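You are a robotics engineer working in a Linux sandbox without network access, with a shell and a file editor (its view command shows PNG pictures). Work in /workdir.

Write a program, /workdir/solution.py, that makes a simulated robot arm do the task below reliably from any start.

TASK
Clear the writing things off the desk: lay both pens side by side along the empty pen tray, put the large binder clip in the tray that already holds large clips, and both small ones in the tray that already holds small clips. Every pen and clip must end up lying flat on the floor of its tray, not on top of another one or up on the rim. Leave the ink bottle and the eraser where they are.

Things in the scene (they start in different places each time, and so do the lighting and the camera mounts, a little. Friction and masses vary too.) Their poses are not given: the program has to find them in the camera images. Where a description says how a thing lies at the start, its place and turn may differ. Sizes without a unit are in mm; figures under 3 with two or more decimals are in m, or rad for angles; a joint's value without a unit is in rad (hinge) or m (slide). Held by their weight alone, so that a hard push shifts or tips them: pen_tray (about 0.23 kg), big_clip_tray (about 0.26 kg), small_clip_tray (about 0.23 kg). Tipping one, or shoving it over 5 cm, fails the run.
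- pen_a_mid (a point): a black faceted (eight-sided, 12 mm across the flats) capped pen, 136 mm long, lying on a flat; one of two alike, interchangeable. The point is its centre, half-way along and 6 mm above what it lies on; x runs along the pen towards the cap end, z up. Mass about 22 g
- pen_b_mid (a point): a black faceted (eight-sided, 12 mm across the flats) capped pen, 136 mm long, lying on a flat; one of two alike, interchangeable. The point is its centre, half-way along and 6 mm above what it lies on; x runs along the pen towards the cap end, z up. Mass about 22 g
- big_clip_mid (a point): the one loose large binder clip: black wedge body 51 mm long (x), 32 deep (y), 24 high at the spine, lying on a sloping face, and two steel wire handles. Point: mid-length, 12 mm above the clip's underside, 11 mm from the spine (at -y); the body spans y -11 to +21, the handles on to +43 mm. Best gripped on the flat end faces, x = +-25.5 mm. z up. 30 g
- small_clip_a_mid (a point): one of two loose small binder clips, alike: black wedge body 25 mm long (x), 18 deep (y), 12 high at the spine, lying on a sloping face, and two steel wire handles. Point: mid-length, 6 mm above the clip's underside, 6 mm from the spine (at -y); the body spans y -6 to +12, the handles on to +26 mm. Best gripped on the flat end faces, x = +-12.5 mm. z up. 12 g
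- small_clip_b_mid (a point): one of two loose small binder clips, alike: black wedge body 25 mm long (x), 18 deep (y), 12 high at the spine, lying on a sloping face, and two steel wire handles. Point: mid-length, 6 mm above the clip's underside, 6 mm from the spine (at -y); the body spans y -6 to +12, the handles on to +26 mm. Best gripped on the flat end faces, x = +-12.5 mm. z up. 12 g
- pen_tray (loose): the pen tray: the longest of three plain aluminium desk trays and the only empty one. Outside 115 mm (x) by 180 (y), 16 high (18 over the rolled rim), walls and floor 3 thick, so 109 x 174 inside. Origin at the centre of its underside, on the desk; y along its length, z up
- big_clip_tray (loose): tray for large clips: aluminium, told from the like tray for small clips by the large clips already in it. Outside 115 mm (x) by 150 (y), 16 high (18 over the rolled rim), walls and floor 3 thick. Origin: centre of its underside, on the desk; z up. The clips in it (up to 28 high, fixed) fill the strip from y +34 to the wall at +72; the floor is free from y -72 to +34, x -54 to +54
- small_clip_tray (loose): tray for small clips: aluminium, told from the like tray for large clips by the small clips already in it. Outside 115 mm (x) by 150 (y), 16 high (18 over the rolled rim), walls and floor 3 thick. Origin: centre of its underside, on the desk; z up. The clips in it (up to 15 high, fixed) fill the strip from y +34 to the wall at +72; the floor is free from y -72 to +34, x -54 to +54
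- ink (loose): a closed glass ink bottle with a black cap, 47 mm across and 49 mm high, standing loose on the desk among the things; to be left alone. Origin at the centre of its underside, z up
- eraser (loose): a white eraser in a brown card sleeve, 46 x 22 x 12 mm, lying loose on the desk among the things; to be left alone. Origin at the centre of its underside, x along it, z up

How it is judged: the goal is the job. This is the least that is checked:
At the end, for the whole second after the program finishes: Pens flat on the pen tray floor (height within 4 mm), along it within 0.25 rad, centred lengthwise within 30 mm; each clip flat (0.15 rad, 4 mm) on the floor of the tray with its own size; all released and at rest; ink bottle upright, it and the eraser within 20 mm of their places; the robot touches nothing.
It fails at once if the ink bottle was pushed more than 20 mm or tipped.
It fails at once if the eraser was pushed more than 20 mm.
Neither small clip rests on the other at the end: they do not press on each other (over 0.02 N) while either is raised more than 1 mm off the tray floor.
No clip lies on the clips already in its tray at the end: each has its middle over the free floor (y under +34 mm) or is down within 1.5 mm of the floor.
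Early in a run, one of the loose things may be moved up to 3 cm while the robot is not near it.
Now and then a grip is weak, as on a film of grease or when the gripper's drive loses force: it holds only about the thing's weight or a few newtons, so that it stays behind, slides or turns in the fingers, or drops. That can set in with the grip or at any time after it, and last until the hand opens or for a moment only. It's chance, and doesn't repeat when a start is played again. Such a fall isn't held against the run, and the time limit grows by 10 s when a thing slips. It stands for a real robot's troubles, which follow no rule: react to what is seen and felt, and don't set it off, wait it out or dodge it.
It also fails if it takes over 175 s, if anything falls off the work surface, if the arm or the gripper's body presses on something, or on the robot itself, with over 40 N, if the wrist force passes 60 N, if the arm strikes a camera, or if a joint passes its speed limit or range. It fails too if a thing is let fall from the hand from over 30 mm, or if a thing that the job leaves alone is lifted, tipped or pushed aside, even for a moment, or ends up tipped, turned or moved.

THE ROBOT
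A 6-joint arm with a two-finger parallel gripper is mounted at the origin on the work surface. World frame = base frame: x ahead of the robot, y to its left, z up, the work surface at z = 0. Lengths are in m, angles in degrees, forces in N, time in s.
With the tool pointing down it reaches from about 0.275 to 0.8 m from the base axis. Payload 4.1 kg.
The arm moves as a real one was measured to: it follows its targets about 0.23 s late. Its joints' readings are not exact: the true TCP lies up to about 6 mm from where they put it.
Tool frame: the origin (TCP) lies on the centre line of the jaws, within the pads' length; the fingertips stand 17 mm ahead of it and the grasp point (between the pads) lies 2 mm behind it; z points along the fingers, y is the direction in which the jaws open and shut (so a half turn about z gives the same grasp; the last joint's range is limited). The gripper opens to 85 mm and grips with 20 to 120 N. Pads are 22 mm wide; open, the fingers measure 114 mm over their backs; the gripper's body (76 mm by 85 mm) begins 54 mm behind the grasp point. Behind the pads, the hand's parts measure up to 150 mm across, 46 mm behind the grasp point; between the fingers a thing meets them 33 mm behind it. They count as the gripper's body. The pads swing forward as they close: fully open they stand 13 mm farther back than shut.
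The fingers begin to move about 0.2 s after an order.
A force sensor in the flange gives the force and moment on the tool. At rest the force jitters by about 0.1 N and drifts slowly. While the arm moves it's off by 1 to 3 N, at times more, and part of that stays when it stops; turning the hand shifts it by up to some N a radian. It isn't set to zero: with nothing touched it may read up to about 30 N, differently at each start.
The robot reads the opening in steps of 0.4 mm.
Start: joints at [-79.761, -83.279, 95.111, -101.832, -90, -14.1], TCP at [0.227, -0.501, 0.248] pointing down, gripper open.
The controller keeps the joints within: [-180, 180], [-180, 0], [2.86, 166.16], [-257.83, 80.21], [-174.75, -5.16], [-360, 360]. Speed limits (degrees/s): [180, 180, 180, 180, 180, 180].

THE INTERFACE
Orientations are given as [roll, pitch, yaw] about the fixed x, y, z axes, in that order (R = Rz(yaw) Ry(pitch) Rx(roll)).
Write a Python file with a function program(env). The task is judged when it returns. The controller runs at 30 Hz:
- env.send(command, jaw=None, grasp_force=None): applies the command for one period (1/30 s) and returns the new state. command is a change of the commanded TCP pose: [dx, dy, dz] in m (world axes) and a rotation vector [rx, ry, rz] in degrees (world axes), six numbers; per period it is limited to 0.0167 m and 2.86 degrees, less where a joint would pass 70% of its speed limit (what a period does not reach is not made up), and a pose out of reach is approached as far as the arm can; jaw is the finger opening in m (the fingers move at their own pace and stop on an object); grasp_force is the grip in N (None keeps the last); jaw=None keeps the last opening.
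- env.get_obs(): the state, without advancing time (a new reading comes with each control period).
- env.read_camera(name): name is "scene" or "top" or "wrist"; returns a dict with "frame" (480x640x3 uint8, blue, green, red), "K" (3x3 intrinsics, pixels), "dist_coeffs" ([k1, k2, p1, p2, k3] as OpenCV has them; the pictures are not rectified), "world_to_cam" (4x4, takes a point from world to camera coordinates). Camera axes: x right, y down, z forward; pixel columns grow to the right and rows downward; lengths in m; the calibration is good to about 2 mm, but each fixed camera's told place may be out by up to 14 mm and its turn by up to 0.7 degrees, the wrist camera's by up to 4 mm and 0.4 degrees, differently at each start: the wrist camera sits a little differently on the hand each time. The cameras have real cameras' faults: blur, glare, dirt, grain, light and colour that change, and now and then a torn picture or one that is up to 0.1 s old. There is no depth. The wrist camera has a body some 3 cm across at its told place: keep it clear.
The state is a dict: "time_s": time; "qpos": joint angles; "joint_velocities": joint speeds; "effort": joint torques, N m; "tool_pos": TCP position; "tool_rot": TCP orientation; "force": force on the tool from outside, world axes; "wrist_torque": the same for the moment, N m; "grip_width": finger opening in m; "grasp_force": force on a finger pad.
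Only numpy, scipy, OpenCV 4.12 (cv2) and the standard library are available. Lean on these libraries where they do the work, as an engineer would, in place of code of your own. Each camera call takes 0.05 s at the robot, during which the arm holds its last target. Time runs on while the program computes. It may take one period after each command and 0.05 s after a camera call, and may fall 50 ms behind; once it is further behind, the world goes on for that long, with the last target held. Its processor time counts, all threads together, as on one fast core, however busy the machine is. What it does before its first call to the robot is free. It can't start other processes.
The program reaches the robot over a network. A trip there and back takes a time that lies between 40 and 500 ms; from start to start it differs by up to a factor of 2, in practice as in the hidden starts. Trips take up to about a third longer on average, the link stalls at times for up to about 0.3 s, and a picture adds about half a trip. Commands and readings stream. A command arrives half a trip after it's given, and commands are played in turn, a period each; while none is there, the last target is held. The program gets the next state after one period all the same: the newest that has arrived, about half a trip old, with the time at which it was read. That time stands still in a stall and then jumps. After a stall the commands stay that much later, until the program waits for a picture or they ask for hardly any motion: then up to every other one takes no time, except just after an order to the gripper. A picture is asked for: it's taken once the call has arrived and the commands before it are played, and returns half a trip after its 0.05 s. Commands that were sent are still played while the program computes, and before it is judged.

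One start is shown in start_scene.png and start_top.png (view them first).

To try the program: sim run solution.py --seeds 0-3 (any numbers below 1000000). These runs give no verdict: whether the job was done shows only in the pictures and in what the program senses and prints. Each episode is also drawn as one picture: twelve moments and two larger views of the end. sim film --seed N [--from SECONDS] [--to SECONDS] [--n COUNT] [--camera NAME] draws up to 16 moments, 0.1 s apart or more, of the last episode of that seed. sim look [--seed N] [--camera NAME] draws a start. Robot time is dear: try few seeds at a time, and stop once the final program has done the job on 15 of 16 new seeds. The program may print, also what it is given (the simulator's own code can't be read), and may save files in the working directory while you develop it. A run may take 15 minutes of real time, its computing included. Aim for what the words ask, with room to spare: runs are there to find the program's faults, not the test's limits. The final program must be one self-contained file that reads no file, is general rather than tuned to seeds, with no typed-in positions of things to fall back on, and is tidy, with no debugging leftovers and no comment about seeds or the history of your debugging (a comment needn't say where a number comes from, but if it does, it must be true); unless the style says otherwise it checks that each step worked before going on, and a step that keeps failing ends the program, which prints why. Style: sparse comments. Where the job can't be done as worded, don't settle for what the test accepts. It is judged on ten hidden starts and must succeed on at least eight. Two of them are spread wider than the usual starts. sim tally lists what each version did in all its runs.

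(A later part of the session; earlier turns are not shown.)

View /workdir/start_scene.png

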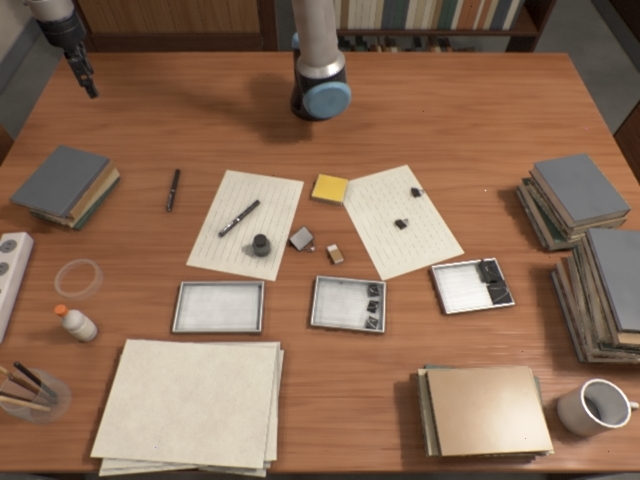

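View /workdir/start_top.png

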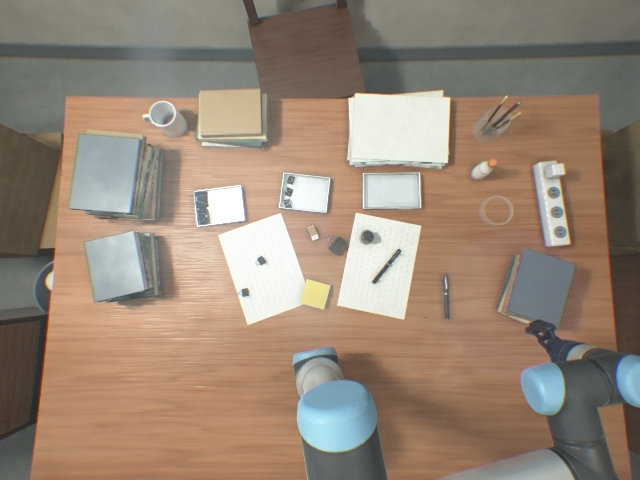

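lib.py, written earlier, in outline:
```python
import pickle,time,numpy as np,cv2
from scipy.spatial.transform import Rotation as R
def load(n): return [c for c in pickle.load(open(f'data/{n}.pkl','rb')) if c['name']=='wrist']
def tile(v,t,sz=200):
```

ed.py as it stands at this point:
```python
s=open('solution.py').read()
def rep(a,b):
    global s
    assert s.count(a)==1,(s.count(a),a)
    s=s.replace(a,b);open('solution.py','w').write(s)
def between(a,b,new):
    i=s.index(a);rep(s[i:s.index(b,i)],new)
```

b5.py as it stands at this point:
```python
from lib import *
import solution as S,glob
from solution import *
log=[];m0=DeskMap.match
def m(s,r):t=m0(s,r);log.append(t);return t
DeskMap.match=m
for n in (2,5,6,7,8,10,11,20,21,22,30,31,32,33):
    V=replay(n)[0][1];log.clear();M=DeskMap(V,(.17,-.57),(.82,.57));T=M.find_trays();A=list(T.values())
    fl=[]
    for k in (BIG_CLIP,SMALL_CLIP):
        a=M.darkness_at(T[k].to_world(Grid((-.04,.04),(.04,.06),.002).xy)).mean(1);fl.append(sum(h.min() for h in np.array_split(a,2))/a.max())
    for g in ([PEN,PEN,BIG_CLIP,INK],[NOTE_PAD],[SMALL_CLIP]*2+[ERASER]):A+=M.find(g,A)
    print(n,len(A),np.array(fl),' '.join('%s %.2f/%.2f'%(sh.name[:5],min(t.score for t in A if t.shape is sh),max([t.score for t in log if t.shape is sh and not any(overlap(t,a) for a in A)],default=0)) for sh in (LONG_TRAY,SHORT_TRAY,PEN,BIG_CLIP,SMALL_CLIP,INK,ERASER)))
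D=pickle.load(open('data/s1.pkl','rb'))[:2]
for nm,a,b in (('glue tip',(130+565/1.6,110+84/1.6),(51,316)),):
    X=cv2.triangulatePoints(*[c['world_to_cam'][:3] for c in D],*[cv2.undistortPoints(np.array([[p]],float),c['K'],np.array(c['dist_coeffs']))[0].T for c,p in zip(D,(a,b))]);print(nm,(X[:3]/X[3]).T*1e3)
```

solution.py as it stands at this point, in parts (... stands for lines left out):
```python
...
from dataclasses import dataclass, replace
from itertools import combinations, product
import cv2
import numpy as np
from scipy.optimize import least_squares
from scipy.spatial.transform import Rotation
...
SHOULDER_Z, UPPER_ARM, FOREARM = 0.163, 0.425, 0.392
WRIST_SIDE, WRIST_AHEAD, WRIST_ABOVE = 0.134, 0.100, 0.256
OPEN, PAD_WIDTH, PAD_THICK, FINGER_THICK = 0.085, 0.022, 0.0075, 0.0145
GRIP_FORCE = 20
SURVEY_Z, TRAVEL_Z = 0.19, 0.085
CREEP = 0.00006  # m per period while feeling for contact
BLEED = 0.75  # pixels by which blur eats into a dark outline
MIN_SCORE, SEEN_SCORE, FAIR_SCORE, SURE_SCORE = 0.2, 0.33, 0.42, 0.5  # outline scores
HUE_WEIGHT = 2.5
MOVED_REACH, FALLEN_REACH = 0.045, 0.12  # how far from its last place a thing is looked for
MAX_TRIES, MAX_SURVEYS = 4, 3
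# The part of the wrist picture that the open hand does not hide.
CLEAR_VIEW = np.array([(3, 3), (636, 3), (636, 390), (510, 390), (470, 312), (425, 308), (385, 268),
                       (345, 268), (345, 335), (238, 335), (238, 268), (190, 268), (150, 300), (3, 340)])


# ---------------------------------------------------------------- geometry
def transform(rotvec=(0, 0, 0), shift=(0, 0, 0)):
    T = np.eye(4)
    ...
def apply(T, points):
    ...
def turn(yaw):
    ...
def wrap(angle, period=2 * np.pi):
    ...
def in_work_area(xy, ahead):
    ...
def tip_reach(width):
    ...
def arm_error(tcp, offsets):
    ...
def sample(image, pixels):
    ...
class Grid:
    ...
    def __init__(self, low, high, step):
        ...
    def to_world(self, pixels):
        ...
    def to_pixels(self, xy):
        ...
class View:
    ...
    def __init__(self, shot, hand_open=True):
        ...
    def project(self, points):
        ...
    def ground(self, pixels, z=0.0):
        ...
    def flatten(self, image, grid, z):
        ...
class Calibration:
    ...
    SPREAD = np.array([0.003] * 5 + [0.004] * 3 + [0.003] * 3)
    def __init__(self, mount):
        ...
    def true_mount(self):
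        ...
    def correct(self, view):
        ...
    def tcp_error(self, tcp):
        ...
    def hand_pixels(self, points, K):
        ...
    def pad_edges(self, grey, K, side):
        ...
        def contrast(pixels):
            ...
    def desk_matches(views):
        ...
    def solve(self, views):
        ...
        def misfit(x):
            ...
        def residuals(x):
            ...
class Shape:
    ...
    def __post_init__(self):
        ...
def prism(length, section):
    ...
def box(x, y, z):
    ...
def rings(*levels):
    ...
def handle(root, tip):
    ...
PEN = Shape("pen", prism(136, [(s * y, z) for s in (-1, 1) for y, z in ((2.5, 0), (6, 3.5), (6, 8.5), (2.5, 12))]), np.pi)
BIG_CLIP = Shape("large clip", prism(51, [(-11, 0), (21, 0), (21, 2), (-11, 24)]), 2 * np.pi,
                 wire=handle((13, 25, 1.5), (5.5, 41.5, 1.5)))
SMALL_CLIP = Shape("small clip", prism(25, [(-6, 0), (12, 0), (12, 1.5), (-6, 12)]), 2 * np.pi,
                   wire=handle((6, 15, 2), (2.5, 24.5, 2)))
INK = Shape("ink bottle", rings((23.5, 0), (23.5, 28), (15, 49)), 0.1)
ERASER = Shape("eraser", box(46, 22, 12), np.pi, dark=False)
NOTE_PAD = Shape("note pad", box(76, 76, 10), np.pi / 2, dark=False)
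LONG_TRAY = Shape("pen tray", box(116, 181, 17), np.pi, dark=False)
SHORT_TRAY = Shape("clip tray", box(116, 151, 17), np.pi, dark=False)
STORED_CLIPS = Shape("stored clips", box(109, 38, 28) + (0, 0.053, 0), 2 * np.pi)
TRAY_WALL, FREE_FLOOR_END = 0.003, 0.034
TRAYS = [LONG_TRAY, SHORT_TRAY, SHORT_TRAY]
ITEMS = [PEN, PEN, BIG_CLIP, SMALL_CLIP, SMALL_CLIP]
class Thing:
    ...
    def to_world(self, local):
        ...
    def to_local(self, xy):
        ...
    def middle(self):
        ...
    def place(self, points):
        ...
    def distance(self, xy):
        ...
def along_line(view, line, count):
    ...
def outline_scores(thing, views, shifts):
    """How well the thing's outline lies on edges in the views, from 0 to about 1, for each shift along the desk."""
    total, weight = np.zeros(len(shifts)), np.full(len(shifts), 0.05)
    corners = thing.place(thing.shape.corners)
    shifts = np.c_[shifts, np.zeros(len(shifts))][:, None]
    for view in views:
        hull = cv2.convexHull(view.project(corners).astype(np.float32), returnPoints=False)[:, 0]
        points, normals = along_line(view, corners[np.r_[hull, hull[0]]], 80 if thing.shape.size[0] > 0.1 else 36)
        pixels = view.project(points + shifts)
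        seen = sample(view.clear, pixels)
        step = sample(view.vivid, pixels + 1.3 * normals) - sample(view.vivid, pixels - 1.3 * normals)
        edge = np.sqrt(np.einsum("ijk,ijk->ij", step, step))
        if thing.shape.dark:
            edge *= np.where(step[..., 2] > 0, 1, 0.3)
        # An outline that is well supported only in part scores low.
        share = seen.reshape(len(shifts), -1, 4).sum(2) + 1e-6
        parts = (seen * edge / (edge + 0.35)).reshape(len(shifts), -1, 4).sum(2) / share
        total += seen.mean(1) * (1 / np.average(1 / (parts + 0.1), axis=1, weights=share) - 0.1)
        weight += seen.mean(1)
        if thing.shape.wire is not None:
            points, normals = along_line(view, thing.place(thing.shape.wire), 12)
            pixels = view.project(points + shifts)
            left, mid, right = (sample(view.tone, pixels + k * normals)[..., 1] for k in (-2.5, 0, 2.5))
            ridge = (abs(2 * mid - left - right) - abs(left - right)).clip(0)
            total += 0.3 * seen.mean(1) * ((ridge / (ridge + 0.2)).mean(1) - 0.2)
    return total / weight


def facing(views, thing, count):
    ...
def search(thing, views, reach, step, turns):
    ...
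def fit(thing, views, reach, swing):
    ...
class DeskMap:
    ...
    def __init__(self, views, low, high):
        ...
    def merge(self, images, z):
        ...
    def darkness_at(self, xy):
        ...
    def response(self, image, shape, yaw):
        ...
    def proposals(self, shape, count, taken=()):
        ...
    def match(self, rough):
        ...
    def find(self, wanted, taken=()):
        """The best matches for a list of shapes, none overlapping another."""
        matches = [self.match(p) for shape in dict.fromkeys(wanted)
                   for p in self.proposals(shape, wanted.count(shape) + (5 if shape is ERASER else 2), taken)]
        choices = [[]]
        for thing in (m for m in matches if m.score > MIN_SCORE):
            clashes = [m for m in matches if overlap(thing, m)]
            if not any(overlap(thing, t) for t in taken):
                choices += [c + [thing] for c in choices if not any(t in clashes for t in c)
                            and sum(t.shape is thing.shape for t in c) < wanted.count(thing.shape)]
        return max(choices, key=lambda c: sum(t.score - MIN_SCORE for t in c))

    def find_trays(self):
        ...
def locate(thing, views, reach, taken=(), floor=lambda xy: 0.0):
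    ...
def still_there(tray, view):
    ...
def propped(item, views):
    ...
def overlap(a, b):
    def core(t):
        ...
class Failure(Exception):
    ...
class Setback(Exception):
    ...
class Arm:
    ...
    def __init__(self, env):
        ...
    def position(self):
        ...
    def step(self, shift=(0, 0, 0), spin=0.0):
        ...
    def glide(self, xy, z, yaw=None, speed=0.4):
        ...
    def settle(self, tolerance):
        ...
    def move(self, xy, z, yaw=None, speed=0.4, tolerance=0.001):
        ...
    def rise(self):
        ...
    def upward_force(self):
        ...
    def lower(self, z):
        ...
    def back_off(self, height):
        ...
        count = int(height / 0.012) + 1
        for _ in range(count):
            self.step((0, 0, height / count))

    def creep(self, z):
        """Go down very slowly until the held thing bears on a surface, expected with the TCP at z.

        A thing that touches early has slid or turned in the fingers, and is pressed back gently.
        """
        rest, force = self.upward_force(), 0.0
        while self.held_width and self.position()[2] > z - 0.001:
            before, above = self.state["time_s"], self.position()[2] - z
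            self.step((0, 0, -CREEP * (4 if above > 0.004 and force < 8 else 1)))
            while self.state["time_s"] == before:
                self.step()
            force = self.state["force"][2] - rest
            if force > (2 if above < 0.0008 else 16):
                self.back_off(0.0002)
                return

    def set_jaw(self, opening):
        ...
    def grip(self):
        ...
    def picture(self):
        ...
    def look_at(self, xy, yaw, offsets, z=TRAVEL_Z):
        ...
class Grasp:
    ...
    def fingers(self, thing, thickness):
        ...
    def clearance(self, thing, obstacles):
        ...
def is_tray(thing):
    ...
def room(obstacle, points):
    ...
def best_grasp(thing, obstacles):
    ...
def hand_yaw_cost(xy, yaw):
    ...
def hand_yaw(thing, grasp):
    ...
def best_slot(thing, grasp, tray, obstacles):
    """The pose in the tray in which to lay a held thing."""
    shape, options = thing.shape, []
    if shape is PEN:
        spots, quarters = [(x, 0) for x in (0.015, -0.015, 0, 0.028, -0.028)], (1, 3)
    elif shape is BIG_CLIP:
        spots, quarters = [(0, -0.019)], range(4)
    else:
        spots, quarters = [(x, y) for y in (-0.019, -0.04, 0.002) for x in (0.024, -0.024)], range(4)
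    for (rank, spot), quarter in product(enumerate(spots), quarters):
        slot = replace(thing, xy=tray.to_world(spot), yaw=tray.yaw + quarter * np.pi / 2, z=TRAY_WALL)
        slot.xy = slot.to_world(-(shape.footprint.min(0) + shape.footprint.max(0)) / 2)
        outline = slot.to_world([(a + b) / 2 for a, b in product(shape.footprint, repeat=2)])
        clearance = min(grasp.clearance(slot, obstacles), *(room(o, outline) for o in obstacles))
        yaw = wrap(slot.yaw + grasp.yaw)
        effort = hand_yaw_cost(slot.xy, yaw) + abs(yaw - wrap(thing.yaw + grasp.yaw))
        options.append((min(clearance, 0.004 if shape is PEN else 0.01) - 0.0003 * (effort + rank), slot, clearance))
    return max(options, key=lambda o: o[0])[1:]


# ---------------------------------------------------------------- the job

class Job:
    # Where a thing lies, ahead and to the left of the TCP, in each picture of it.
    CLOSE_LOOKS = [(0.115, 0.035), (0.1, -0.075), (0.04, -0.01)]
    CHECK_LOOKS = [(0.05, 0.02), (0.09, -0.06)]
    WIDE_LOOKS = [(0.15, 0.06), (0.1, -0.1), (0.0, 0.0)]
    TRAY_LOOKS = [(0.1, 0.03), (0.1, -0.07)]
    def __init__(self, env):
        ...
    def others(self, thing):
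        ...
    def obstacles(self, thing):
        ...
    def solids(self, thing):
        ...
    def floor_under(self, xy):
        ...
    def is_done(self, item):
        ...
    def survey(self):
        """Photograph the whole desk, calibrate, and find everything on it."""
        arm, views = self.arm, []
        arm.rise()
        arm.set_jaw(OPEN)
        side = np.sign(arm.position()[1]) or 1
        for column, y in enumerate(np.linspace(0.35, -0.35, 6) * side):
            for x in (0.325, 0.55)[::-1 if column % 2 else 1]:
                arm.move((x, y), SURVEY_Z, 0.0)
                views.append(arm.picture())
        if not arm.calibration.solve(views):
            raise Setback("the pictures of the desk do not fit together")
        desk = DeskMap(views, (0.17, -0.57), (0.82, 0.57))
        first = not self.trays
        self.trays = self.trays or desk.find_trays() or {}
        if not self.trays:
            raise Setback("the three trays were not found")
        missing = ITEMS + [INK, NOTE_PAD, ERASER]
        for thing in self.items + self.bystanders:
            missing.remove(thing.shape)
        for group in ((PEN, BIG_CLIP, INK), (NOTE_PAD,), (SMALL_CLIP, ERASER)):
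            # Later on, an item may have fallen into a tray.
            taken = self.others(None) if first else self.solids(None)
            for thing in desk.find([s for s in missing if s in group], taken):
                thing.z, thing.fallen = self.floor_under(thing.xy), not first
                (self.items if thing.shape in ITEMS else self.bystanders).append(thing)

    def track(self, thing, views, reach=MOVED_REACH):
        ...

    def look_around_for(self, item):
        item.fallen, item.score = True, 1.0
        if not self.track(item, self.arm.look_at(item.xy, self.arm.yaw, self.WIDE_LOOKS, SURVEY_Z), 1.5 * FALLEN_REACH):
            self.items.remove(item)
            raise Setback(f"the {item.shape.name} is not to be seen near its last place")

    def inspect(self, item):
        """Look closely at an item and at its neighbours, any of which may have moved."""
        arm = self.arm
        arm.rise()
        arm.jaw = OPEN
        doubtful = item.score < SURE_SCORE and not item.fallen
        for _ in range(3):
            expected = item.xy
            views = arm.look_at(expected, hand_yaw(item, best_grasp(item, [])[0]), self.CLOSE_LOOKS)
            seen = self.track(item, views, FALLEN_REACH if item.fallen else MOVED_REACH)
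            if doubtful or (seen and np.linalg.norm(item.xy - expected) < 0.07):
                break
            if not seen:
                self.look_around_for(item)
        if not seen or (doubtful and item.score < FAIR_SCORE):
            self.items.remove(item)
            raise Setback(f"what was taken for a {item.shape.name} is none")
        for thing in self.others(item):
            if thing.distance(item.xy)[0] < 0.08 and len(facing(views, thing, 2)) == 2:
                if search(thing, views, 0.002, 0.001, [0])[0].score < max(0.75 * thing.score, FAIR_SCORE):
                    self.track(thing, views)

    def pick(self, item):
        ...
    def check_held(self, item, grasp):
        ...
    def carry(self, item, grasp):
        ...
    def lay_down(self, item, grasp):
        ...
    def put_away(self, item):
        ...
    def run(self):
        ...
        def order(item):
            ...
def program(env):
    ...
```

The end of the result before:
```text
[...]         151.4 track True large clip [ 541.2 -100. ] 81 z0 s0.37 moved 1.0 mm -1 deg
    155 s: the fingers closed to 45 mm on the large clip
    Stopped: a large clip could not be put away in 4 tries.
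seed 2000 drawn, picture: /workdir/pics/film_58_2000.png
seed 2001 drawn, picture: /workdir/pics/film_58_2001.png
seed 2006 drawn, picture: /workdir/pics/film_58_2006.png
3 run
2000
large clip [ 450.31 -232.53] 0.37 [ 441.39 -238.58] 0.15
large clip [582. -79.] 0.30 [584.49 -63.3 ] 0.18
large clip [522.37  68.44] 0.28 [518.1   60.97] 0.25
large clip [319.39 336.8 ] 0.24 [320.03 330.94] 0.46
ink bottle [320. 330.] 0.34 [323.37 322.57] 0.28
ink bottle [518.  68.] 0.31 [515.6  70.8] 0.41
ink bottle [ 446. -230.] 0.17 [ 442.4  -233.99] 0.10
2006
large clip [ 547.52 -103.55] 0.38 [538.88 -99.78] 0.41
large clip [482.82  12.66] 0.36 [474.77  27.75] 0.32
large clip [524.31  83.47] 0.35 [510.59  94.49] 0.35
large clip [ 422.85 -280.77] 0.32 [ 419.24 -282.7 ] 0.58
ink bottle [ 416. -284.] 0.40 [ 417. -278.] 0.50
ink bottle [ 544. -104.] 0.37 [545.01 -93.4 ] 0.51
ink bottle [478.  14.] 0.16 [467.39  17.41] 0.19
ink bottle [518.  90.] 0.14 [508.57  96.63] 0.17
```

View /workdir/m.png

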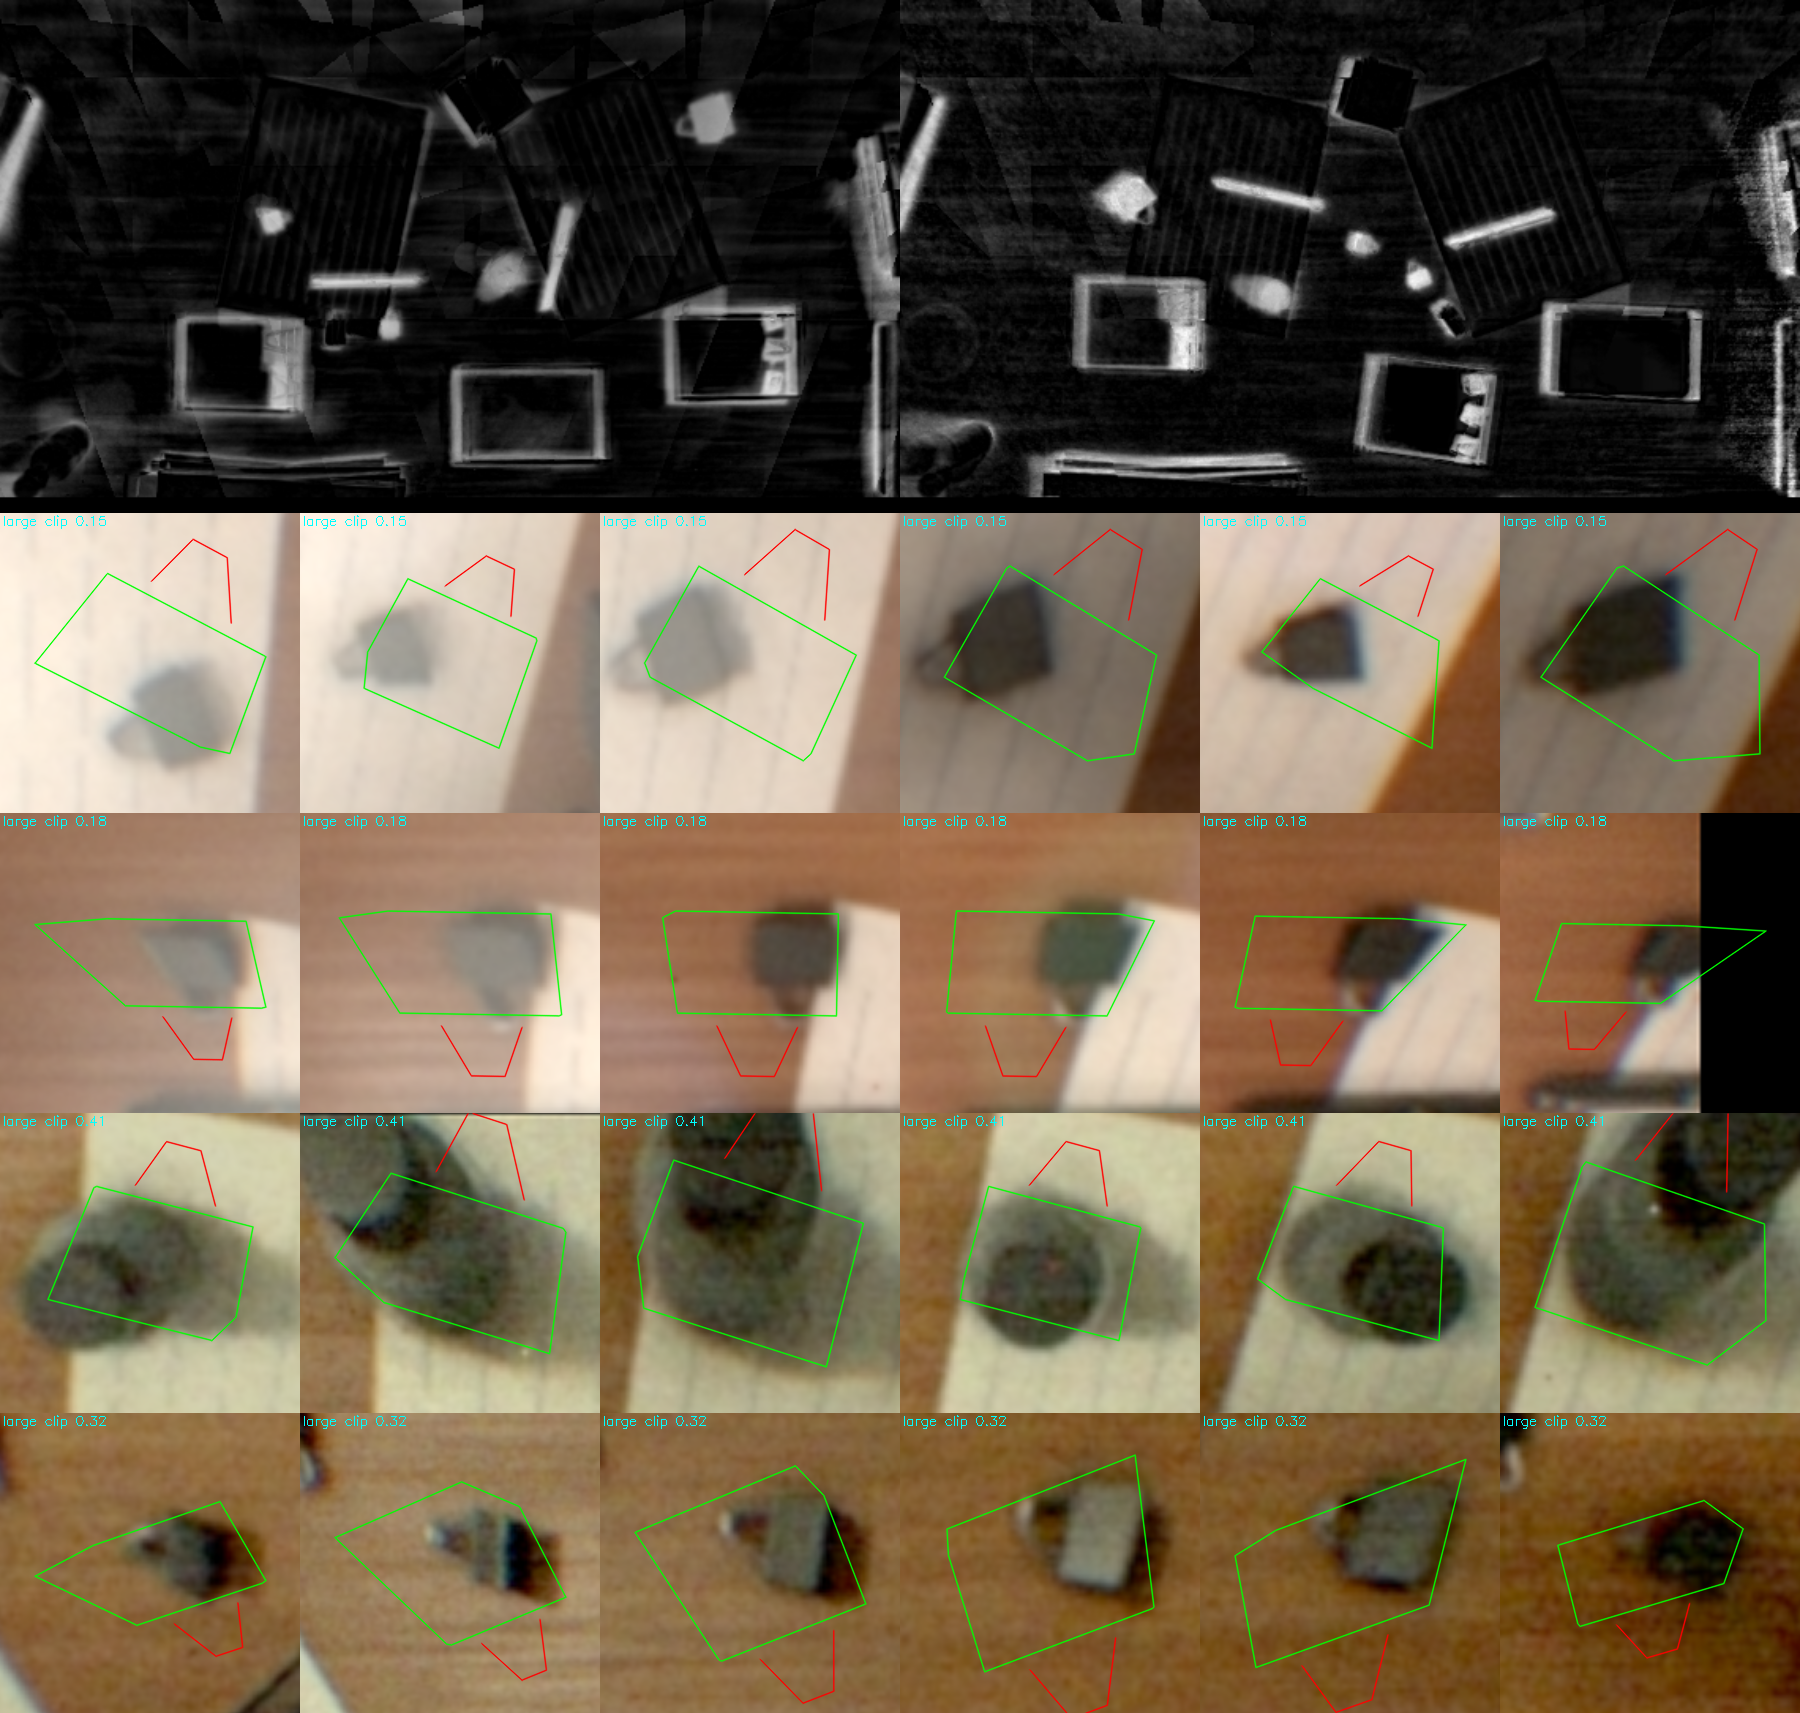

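```bash
cd /workdir; cat > b9.py <<'E'
from lib import *
from solution import *
T=[]
for n in (2001,2000):
    E=replay(n)
    for e in E:
        if e[0]=='track' and e[2].shape is SMALL_CLIP and e[2].score<.48: r=[tile(v,e[2],210) for v in e[1]];T+=r+[r[0]*0]*(3-len(r))
T+=[T[0]*0]*(-len(T)%9);cv2.imwrite('m.png',np.vstack([np.hstack(T[i:i+9]) for i in range(0,len(T),9)]))
E
python3 b9.py
```

View /workdir/m.png

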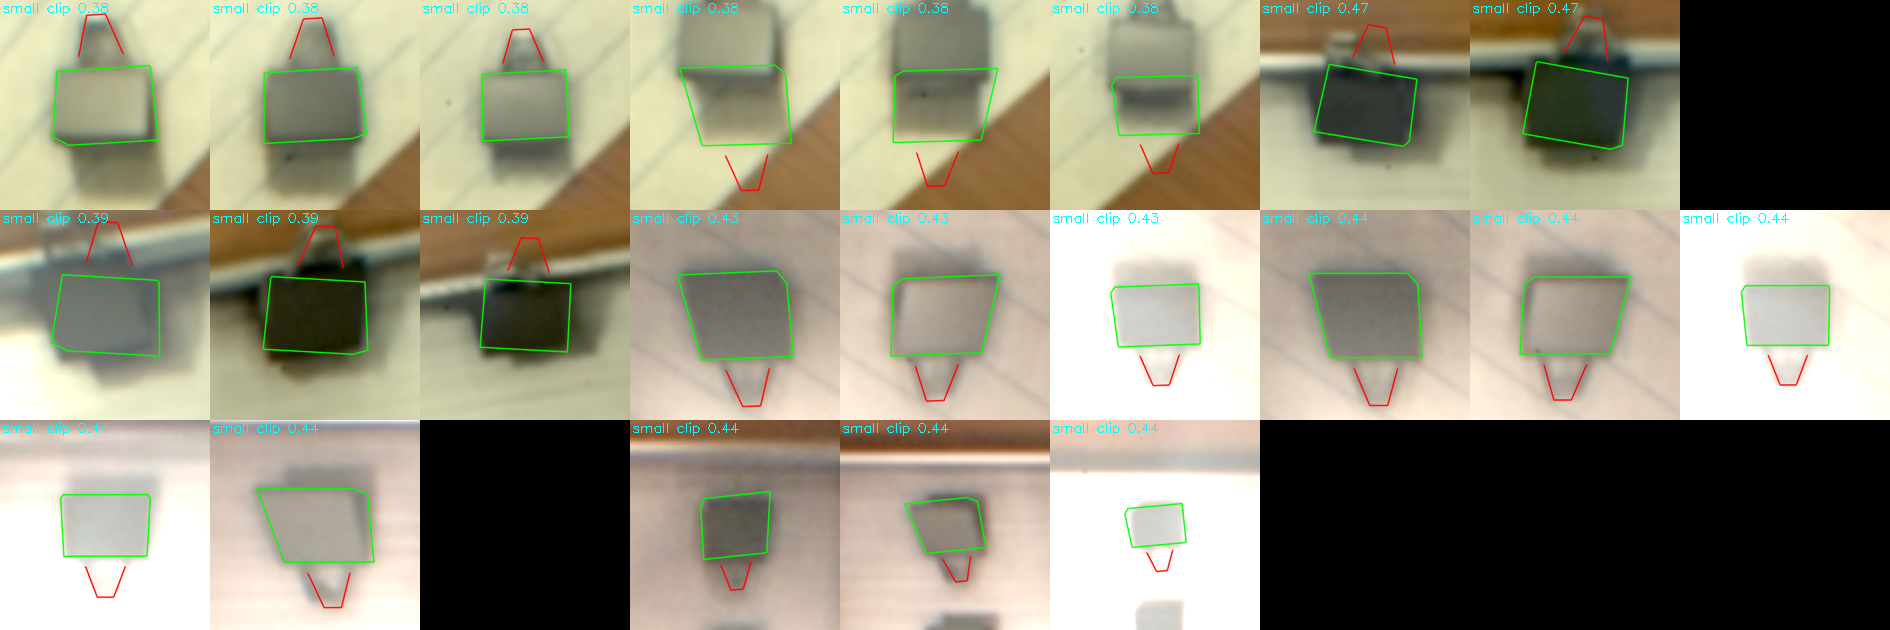

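```bash
cd /workdir; python3 - <<'E'
from ed import *
rep("wanted.count(shape) + (5 if shape is ERASER else 2), taken)","wanted.count(shape) + (3 if shape.size[0] > 0.06 else 5), taken)")
rep("np.where(step[..., 2] > 0, 1, 0.3)","np.where(step[..., 2] > 0, 1, GLINT_WEIGHT)")
rep("HUE_WEIGHT = 2.5\n","HUE_WEIGHT = 2.5\nGLINT_WEIGHT = 0.6  # of an edge at which a black thing is the brighter side\n")
rep("    CHECK_LOOKS =","    SIDE_LOOKS = [(0.06, -0.13), (0.06, 0.13)]\n    CHECK_LOOKS =")
between("    def inspect(","        for thing in self.others(item):",'''    def look_closely(self, item):
        """Pictures from above the item, and from the sides too if it glints; None if it is not seen."""
        arm, reach = self.arm, FALLEN_REACH if item.fallen else MOVED_REACH
        views = arm.look_at(item.xy, hand_yaw(item, best_grasp(item, [])[0]), self.CLOSE_LOOKS)
        if locate(item, views, reach, self.solids(item), self.floor_under).score < SURE_SCORE - 0.03:
            views += arm.look_at(item.xy, arm.yaw, self.SIDE_LOOKS)
        return views if self.track(item, views, reach) else None

    def inspect(self, item):
        """Look closely at an item and at its neighbours, any of which may have moved."""
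        self.arm.rise()
        self.arm.jaw = OPEN
        doubtful = item.score < FAIR_SCORE
        for _ in range(3):
            expected, views = item.xy, self.look_closely(item)
            if doubtful or (views and np.linalg.norm(item.xy - expected) < 0.07):
                break
            if not views:
                self.look_around_for(item)
        if not views or (doubtful and item.score < FAIR_SCORE):
            self.items.remove(item)
            raise Setback(f"what was taken for a {item.shape.name} is none")
        bottle = fit(Thing(INK, item.middle(), 0.0), views, 0.014, 0.0)
        if bottle.score > item.score:
            self.items.remove(item)
            self.bystanders = [t for t in self.bystanders if t.shape is not INK] + [bottle]
            raise Setback(f"what was taken for a {item.shape.name} is the ink bottle")
''')
rep('''        missing = ITEMS + [INK, NOTE_PAD, ERASER]
        for thing in self.items + self.bystanders:
            missing.remove(thing.shape)
''','''        missing, self.bystanders = ITEMS + [INK, NOTE_PAD, ERASER], []
        for item in self.items:
            missing.remove(item.shape)
''')
rep("if force > (2 if above < 0.0008 else 16):","if force > (2 if above < 0.005 else 14):")
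rep("above > 0.004 and force < 8","above > 0.006 and force < 8")
rep("A thing that touches early has slid or turned in the fingers, and is pressed back gently.","A thing that touches much too early has turned in the fingers, and is pressed back gently.")
E
cat > c1.py <<'E'
from lib import *
import solution as S,sys
from solution import *
S.GLINT_WEIGHT=float(sys.argv[1])
log=[];m0=DeskMap.match
def m(s,r):t=m0(s,r);log.append(t);return t
DeskMap.match=m
for n in (2,5,6,7,8,10,11,20,21,22,30,31,32,33,1006,2000,2001,2006):
    E=replay(n);V=E[0][1];log.clear();t0=time.process_time();M=DeskMap(V,(.17,-.57),(.82,.57));T=M.find_trays();A=list(T.values())
    for g in ([PEN,PEN,BIG_CLIP,INK],[NOTE_PAD],[SMALL_CLIP]*2+[ERASER]):A+=M.find(g,A)
    dt=time.process_time()-t0
    ch=[a.shape.name for a in A if not any(b.shape is a.shape and np.linalg.norm(a.xy-b.xy)<.006 for b in E[0][2])]
    B,I=[next(a for a in A if a.shape is s) for s in (BIG_CLIP,INK)];x=lambda s,o:max([t.score for t in log if t.shape is s and overlap(t,o)],default=0)
    o=' '.join('%s %.2f/%.2f'%(sh.name[:3],min(t.score for t in A if t.shape is sh),max([t.score for t in log if t.shape is sh and not any(overlap(t,a) for a in A)],default=0)) for sh in (PEN,BIG_CLIP,SMALL_CLIP,INK,ERASER))
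    sw=B.score+I.score-x(INK,B)-x(BIG_CLIP,I);mg=[];bad=[]
    for e in E:
        if e[0]=='track' and e[2].shape in ITEMS and len(e[1])==3 and e[2].z==0:
            f=locate(replace(e[2],score=1),e[1],.045);mg.append(f.score-fit(Thing(INK,f.middle(),0.),e[1],.014,0).score)
            if np.linalg.norm(f.xy-e[2].xy)>.003: bad.append((f.shape.name,(f.xy*1e3).round().tolist(),round(float(f.score),2)))
    print(n,len(A),'%.1fs'%dt,ch,o,'swap %.2f'%sw,'vs ink %.2f'%min(mg),bad)
E
export OMP_NUM_THREADS=1; for g in 0.3 0.6 0.9; do python3 c1.py $g > c1_$g.txt 2>&1 & done; wait; tail -n 20 c1_*.txt
```

```text
==> c1_0.3.txt <==
2 11 5.0s ['pen tray', 'clip tray', 'clip tray', 'pen', 'pen', 'note pad'] pen 0.57/0.36 lar 0.41/0.00 sma 0.54/0.33 ink 0.54/0.00 era 0.50/0.41 swap 0.30 vs ink 0.18 []
5 11 4.5s ['pen tray', 'clip tray', 'clip tray', 'pen', 'pen', 'large clip', 'ink bottle', 'small clip', 'eraser'] pen 0.70/0.29 lar 0.68/0.00 sma 0.74/0.37 ink 0.62/0.00 era 0.56/0.36 swap 0.57 vs ink 0.42 []
6 11 4.6s ['pen tray', 'clip tray', 'clip tray', 'pen', 'small clip'] pen 0.57/0.00 lar 0.53/0.00 sma 0.47/0.00 ink 0.51/0.00 era 0.48/0.19 swap 0.34 vs ink 0.26 []
7 11 4.0s ['pen'] pen 0.70/0.58 lar 0.54/0.00 sma 0.55/0.00 ink 0.53/0.00 era 0.47/0.34 swap 0.32 vs ink 0.28 []
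8 11 4.4s ['clip tray', 'large clip', 'eraser'] pen 0.67/0.37 lar 0.56/0.00 sma 0.54/0.36 ink 0.42/0.00 era 0.53/0.31 swap 0.33 vs ink 0.25 []
10 11 4.4s [] pen 0.66/0.20 lar 0.83/0.00 sma 0.53/0.36 ink 0.58/0.00 era 0.52/0.23 swap 0.72 vs ink 0.43 []
11 11 4.7s ['clip tray', 'clip tray', 'pen', 'pen', 'small clip'] pen 0.67/0.24 lar 0.82/0.14 sma 0.62/0.35 ink 0.58/0.09 era 0.65/0.28 swap 0.73 vs ink 0.40 []
20 11 4.6s [] pen 0.72/0.00 lar 0.68/0.00 sma 0.63/0.39 ink 0.65/0.00 era 0.50/0.30 swap 0.57 vs ink 0.23 []
21 11 4.4s ['pen tray', 'clip tray', 'pen', 'small clip'] pen 0.58/0.00 lar 0.63/0.00 sma 0.64/0.00 ink 0.61/0.00 era 0.53/0.26 swap 0.33 vs ink 0.37 []
22 11 4.2s ['pen tray', 'large clip'] pen 0.66/0.00 lar 0.76/0.00 sma 0.75/0.25 ink 0.64/0.00 era 0.67/0.32 swap 0.60 vs ink 0.39 []
30 11 4.5s [] pen 0.72/0.41 lar 0.68/0.00 sma 0.75/0.17 ink 0.64/0.09 era 0.51/0.21 swap 0.46 vs ink 0.29 [('pen', [388.0, 102.0], 0.71)]
31 11 4.5s ['pen tray', 'pen', 'pen', 'ink bottle', 'small clip', 'small clip', 'eraser'] pen 0.66/0.60 lar 0.75/0.16 sma 0.63/0.49 ink 0.65/0.15 era 0.60/0.43 swap 0.62 vs ink 0.29 []
32 11 4.4s ['pen tray', 'pen', 'small clip'] pen 0.73/0.43 lar 0.64/0.11 sma 0.66/0.19 ink 0.49/0.00 era 0.64/0.27 swap 0.41 vs ink 0.50 []
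33 11 4.6s ['pen tray', 'clip tray', 'clip tray', 'pen', 'pen', 'large clip', 'ink bottle', 'small clip', 'eraser'] pen 0.72/0.25 lar 0.75/0.00 sma 0.70/0.23 ink 0.45/0.00 era 0.64/0.23 swap 0.47 vs ink 0.41 []
1006 11 4.7s ['pen tray', 'clip tray'] pen 0.68/0.29 lar 0.64/0.00 sma 0.66/0.13 ink 0.35/0.00 era 0.49/0.30 swap 0.31 vs ink 0.30 []
2000 11 4.9s ['pen tray', 'clip tray', 'large clip', 'small clip', 'small clip'] pen 0.49/0.31 lar 0.46/0.00 sma 0.37/0.17 ink 0.41/0.00 era 0.34/0.26 swap 0.33 vs ink 0.24 []
2001 11 4.6s ['pen tray', 'clip tray', 'pen'] pen 0.61/0.59 lar 0.69/0.42 sma 0.56/0.48 ink 0.49/0.00 era 0.60/0.44 swap 0.41 vs ink 0.21 []
2006 11 4.5s ['large clip', 'ink bottle'] pen 0.59/0.46 lar 0.58/0.00 sma 0.61/0.33 ink 0.51/0.00 era 0.61/0.32 swap 0.18 vs ink -0.08 []

==> c1_0.6.txt <==
2 11 5.0s ['pen tray', 'clip tray', 'clip tray', 'pen', 'pen', 'note pad'] pen 0.59/0.40 lar 0.45/0.00 sma 0.54/0.40 ink 0.54/0.00 era 0.50/0.41 swap 0.33 vs ink 0.22 []
5 11 4.7s ['pen tray', 'clip tray', 'clip tray', 'pen', 'pen', 'large clip', 'ink bottle', 'small clip', 'eraser'] pen 0.71/0.32 lar 0.68/0.00 sma 0.74/0.41 ink 0.62/0.00 era 0.56/0.36 swap 0.54 vs ink 0.40 []
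6 11 4.8s ['pen tray', 'clip tray', 'clip tray', 'pen', 'small clip'] pen 0.57/0.00 lar 0.56/0.00 sma 0.49/0.00 ink 0.52/0.00 era 0.48/0.19 swap 0.34 vs ink 0.25 []
7 11 4.1s ['pen'] pen 0.70/0.59 lar 0.57/0.00 sma 0.59/0.00 ink 0.54/0.00 era 0.47/0.34 swap 0.31 vs ink 0.28 []
8 11 4.4s ['clip tray', 'large clip', 'eraser'] pen 0.67/0.40 lar 0.57/0.00 sma 0.58/0.37 ink 0.43/0.00 era 0.53/0.31 swap 0.33 vs ink 0.24 []
10 11 4.4s [] pen 0.66/0.24 lar 0.84/0.00 sma 0.54/0.00 ink 0.58/0.00 era 0.52/0.23 swap 0.68 vs ink 0.40 []
11 11 4.6s ['clip tray', 'clip tray', 'pen', 'pen', 'small clip'] pen 0.68/0.27 lar 0.83/0.17 sma 0.64/0.37 ink 0.58/0.11 era 0.65/0.28 swap 0.71 vs ink 0.37 []
20 11 4.5s [] pen 0.74/0.00 lar 0.68/0.00 sma 0.66/0.42 ink 0.66/0.00 era 0.50/0.30 swap 0.54 vs ink 0.25 []
21 11 4.3s ['pen tray', 'clip tray', 'pen', 'small clip'] pen 0.61/0.00 lar 0.68/0.00 sma 0.64/0.00 ink 0.61/0.00 era 0.53/0.26 swap 0.33 vs ink 0.37 []
22 11 4.2s ['pen tray', 'large clip'] pen 0.68/0.00 lar 0.77/0.00 sma 0.75/0.29 ink 0.65/0.00 era 0.67/0.32 swap 0.56 vs ink 0.37 []
30 11 4.5s [] pen 0.72/0.44 lar 0.69/0.00 sma 0.76/0.20 ink 0.64/0.11 era 0.51/0.21 swap 0.43 vs ink 0.27 [('pen', [388.0, 102.0], 0.71)]
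31 11 4.6s ['pen tray', 'pen', 'pen', 'ink bottle', 'small clip', 'small clip', 'eraser'] pen 0.66/0.65 lar 0.75/0.20 sma 0.66/0.52 ink 0.66/0.17 era 0.60/0.43 swap 0.58 vs ink 0.25 []
32 11 4.3s ['pen tray', 'pen', 'small clip'] pen 0.74/0.00 lar 0.68/0.14 sma 0.69/0.45 ink 0.50/0.00 era 0.64/0.27 swap 0.41 vs ink 0.48 []
33 11 4.4s ['pen tray', 'clip tray', 'clip tray', 'pen', 'pen', 'large clip', 'ink bottle', 'small clip', 'eraser'] pen 0.72/0.28 lar 0.75/0.00 sma 0.71/0.25 ink 0.46/0.00 era 0.64/0.23 swap 0.45 vs ink 0.39 []
1006 11 4.9s ['pen tray', 'clip tray'] pen 0.68/0.31 lar 0.64/0.00 sma 0.66/0.35 ink 0.35/0.00 era 0.49/0.30 swap 0.30 vs ink 0.27 []
2000 11 4.9s ['pen tray', 'clip tray', 'large clip', 'small clip'] pen 0.49/0.32 lar 0.46/0.00 sma 0.39/0.18 ink 0.42/0.00 era 0.34/0.26 swap 0.32 vs ink 0.23 []
2001 11 4.5s ['pen tray', 'clip tray', 'pen'] pen 0.62/0.61 lar 0.72/0.43 sma 0.59/0.50 ink 0.50/0.00 era 0.60/0.44 swap 0.42 vs ink 0.20 []
2006 11 4.7s ['large clip', 'ink bottle'] pen 0.64/0.50 lar 0.59/0.00 sma 0.63/0.38 ink 0.52/0.00 era 0.61/0.32 swap 0.16 vs ink -0.08 [('large clip', [546.0, -97.0], 0.37)]

==> c1_0.9.txt <==
2 11 4.9s ['pen tray', 'clip tray', 'clip tray', 'pen', 'pen', 'note pad'] pen 0.60/0.42 lar 0.48/0.00 sma 0.54/0.44 ink 0.54/0.00 era 0.50/0.41 swap 0.34 vs ink 0.23 []
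5 11 4.5s ['pen tray', 'clip tray', 'clip tray', 'pen', 'pen', 'large clip', 'ink bottle', 'small clip', 'eraser'] pen 0.71/0.34 lar 0.69/0.00 sma 0.75/0.44 ink 0.62/0.00 era 0.56/0.36 swap 0.52 vs ink 0.39 []
6 11 4.8s ['pen tray', 'clip tray', 'clip tray', 'pen', 'small clip'] pen 0.59/0.00 lar 0.58/0.00 sma 0.50/0.13 ink 0.52/0.00 era 0.48/0.19 swap 0.33 vs ink 0.23 []
7 11 4.0s ['pen'] pen 0.71/0.59 lar 0.59/0.00 sma 0.62/0.00 ink 0.55/0.00 era 0.47/0.34 swap 0.31 vs ink 0.28 []
8 11 4.5s ['clip tray', 'large clip', 'eraser'] pen 0.67/0.41 lar 0.58/0.00 sma 0.61/0.39 ink 0.43/0.00 era 0.53/0.31 swap 0.32 vs ink 0.23 []
10 11 4.5s [] pen 0.66/0.27 lar 0.84/0.00 sma 0.55/0.00 ink 0.58/0.00 era 0.52/0.23 swap 0.65 vs ink 0.37 []
11 11 4.6s ['clip tray', 'clip tray', 'pen', 'pen', 'small clip'] pen 0.68/0.28 lar 0.83/0.20 sma 0.65/0.39 ink 0.58/0.11 era 0.65/0.28 swap 0.68 vs ink 0.34 []
20 11 4.6s [] pen 0.75/0.00 lar 0.68/0.00 sma 0.68/0.43 ink 0.67/0.00 era 0.50/0.30 swap 0.52 vs ink 0.25 []
21 11 4.4s ['pen tray', 'clip tray', 'pen', 'small clip'] pen 0.62/0.00 lar 0.71/0.00 sma 0.64/0.00 ink 0.61/0.00 era 0.53/0.26 swap 0.36 vs ink 0.35 []
22 11 4.1s ['pen tray', 'large clip'] pen 0.68/0.00 lar 0.77/0.00 sma 0.76/0.32 ink 0.65/0.00 era 0.67/0.32 swap 0.50 vs ink 0.36 []
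30 11 4.5s [] pen 0.72/0.46 lar 0.69/0.00 sma 0.76/0.24 ink 0.64/0.12 era 0.51/0.21 swap 0.41 vs ink 0.26 [('pen', [388.0, 102.0], 0.71)]
31 11 4.5s ['pen tray', 'pen', 'pen', 'ink bottle', 'small clip', 'small clip', 'eraser'] pen 0.68/0.66 lar 0.75/0.40 sma 0.68/0.56 ink 0.66/0.20 era 0.60/0.47 swap 0.53 vs ink 0.22 []
32 11 4.4s ['pen tray', 'pen', 'small clip'] pen 0.75/0.00 lar 0.70/0.16 sma 0.71/0.50 ink 0.52/0.00 era 0.64/0.27 swap 0.41 vs ink 0.46 []
33 11 4.6s ['pen tray', 'clip tray', 'clip tray', 'pen', 'pen', 'large clip', 'ink bottle', 'small clip', 'eraser'] pen 0.73/0.30 lar 0.75/0.00 sma 0.71/0.27 ink 0.47/0.00 era 0.64/0.23 swap 0.42 vs ink 0.38 []
1006 11 4.7s ['pen tray', 'clip tray'] pen 0.68/0.32 lar 0.64/0.00 sma 0.66/0.36 ink 0.35/0.00 era 0.49/0.30 swap 0.29 vs ink 0.26 []
2000 11 4.9s ['pen tray', 'clip tray', 'large clip'] pen 0.49/0.33 lar 0.46/0.00 sma 0.40/0.19 ink 0.43/0.00 era 0.34/0.26 swap 0.30 vs ink 0.21 []
2001 11 4.5s ['pen tray', 'clip tray', 'pen'] pen 0.63/0.62 lar 0.74/0.45 sma 0.62/0.51 ink 0.50/0.00 era 0.60/0.44 swap 0.42 vs ink 0.23 [('small clip', [363.0, -228.0], 0.42)]
2006 11 4.6s ['large clip', 'ink bottle'] pen 0.66/0.54 lar 0.61/0.00 sma 0.64/0.43 ink 0.52/0.00 era 0.61/0.32 swap 0.16 vs ink -0.08 [('large clip', [546.0, -97.0], 0.38)]
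```

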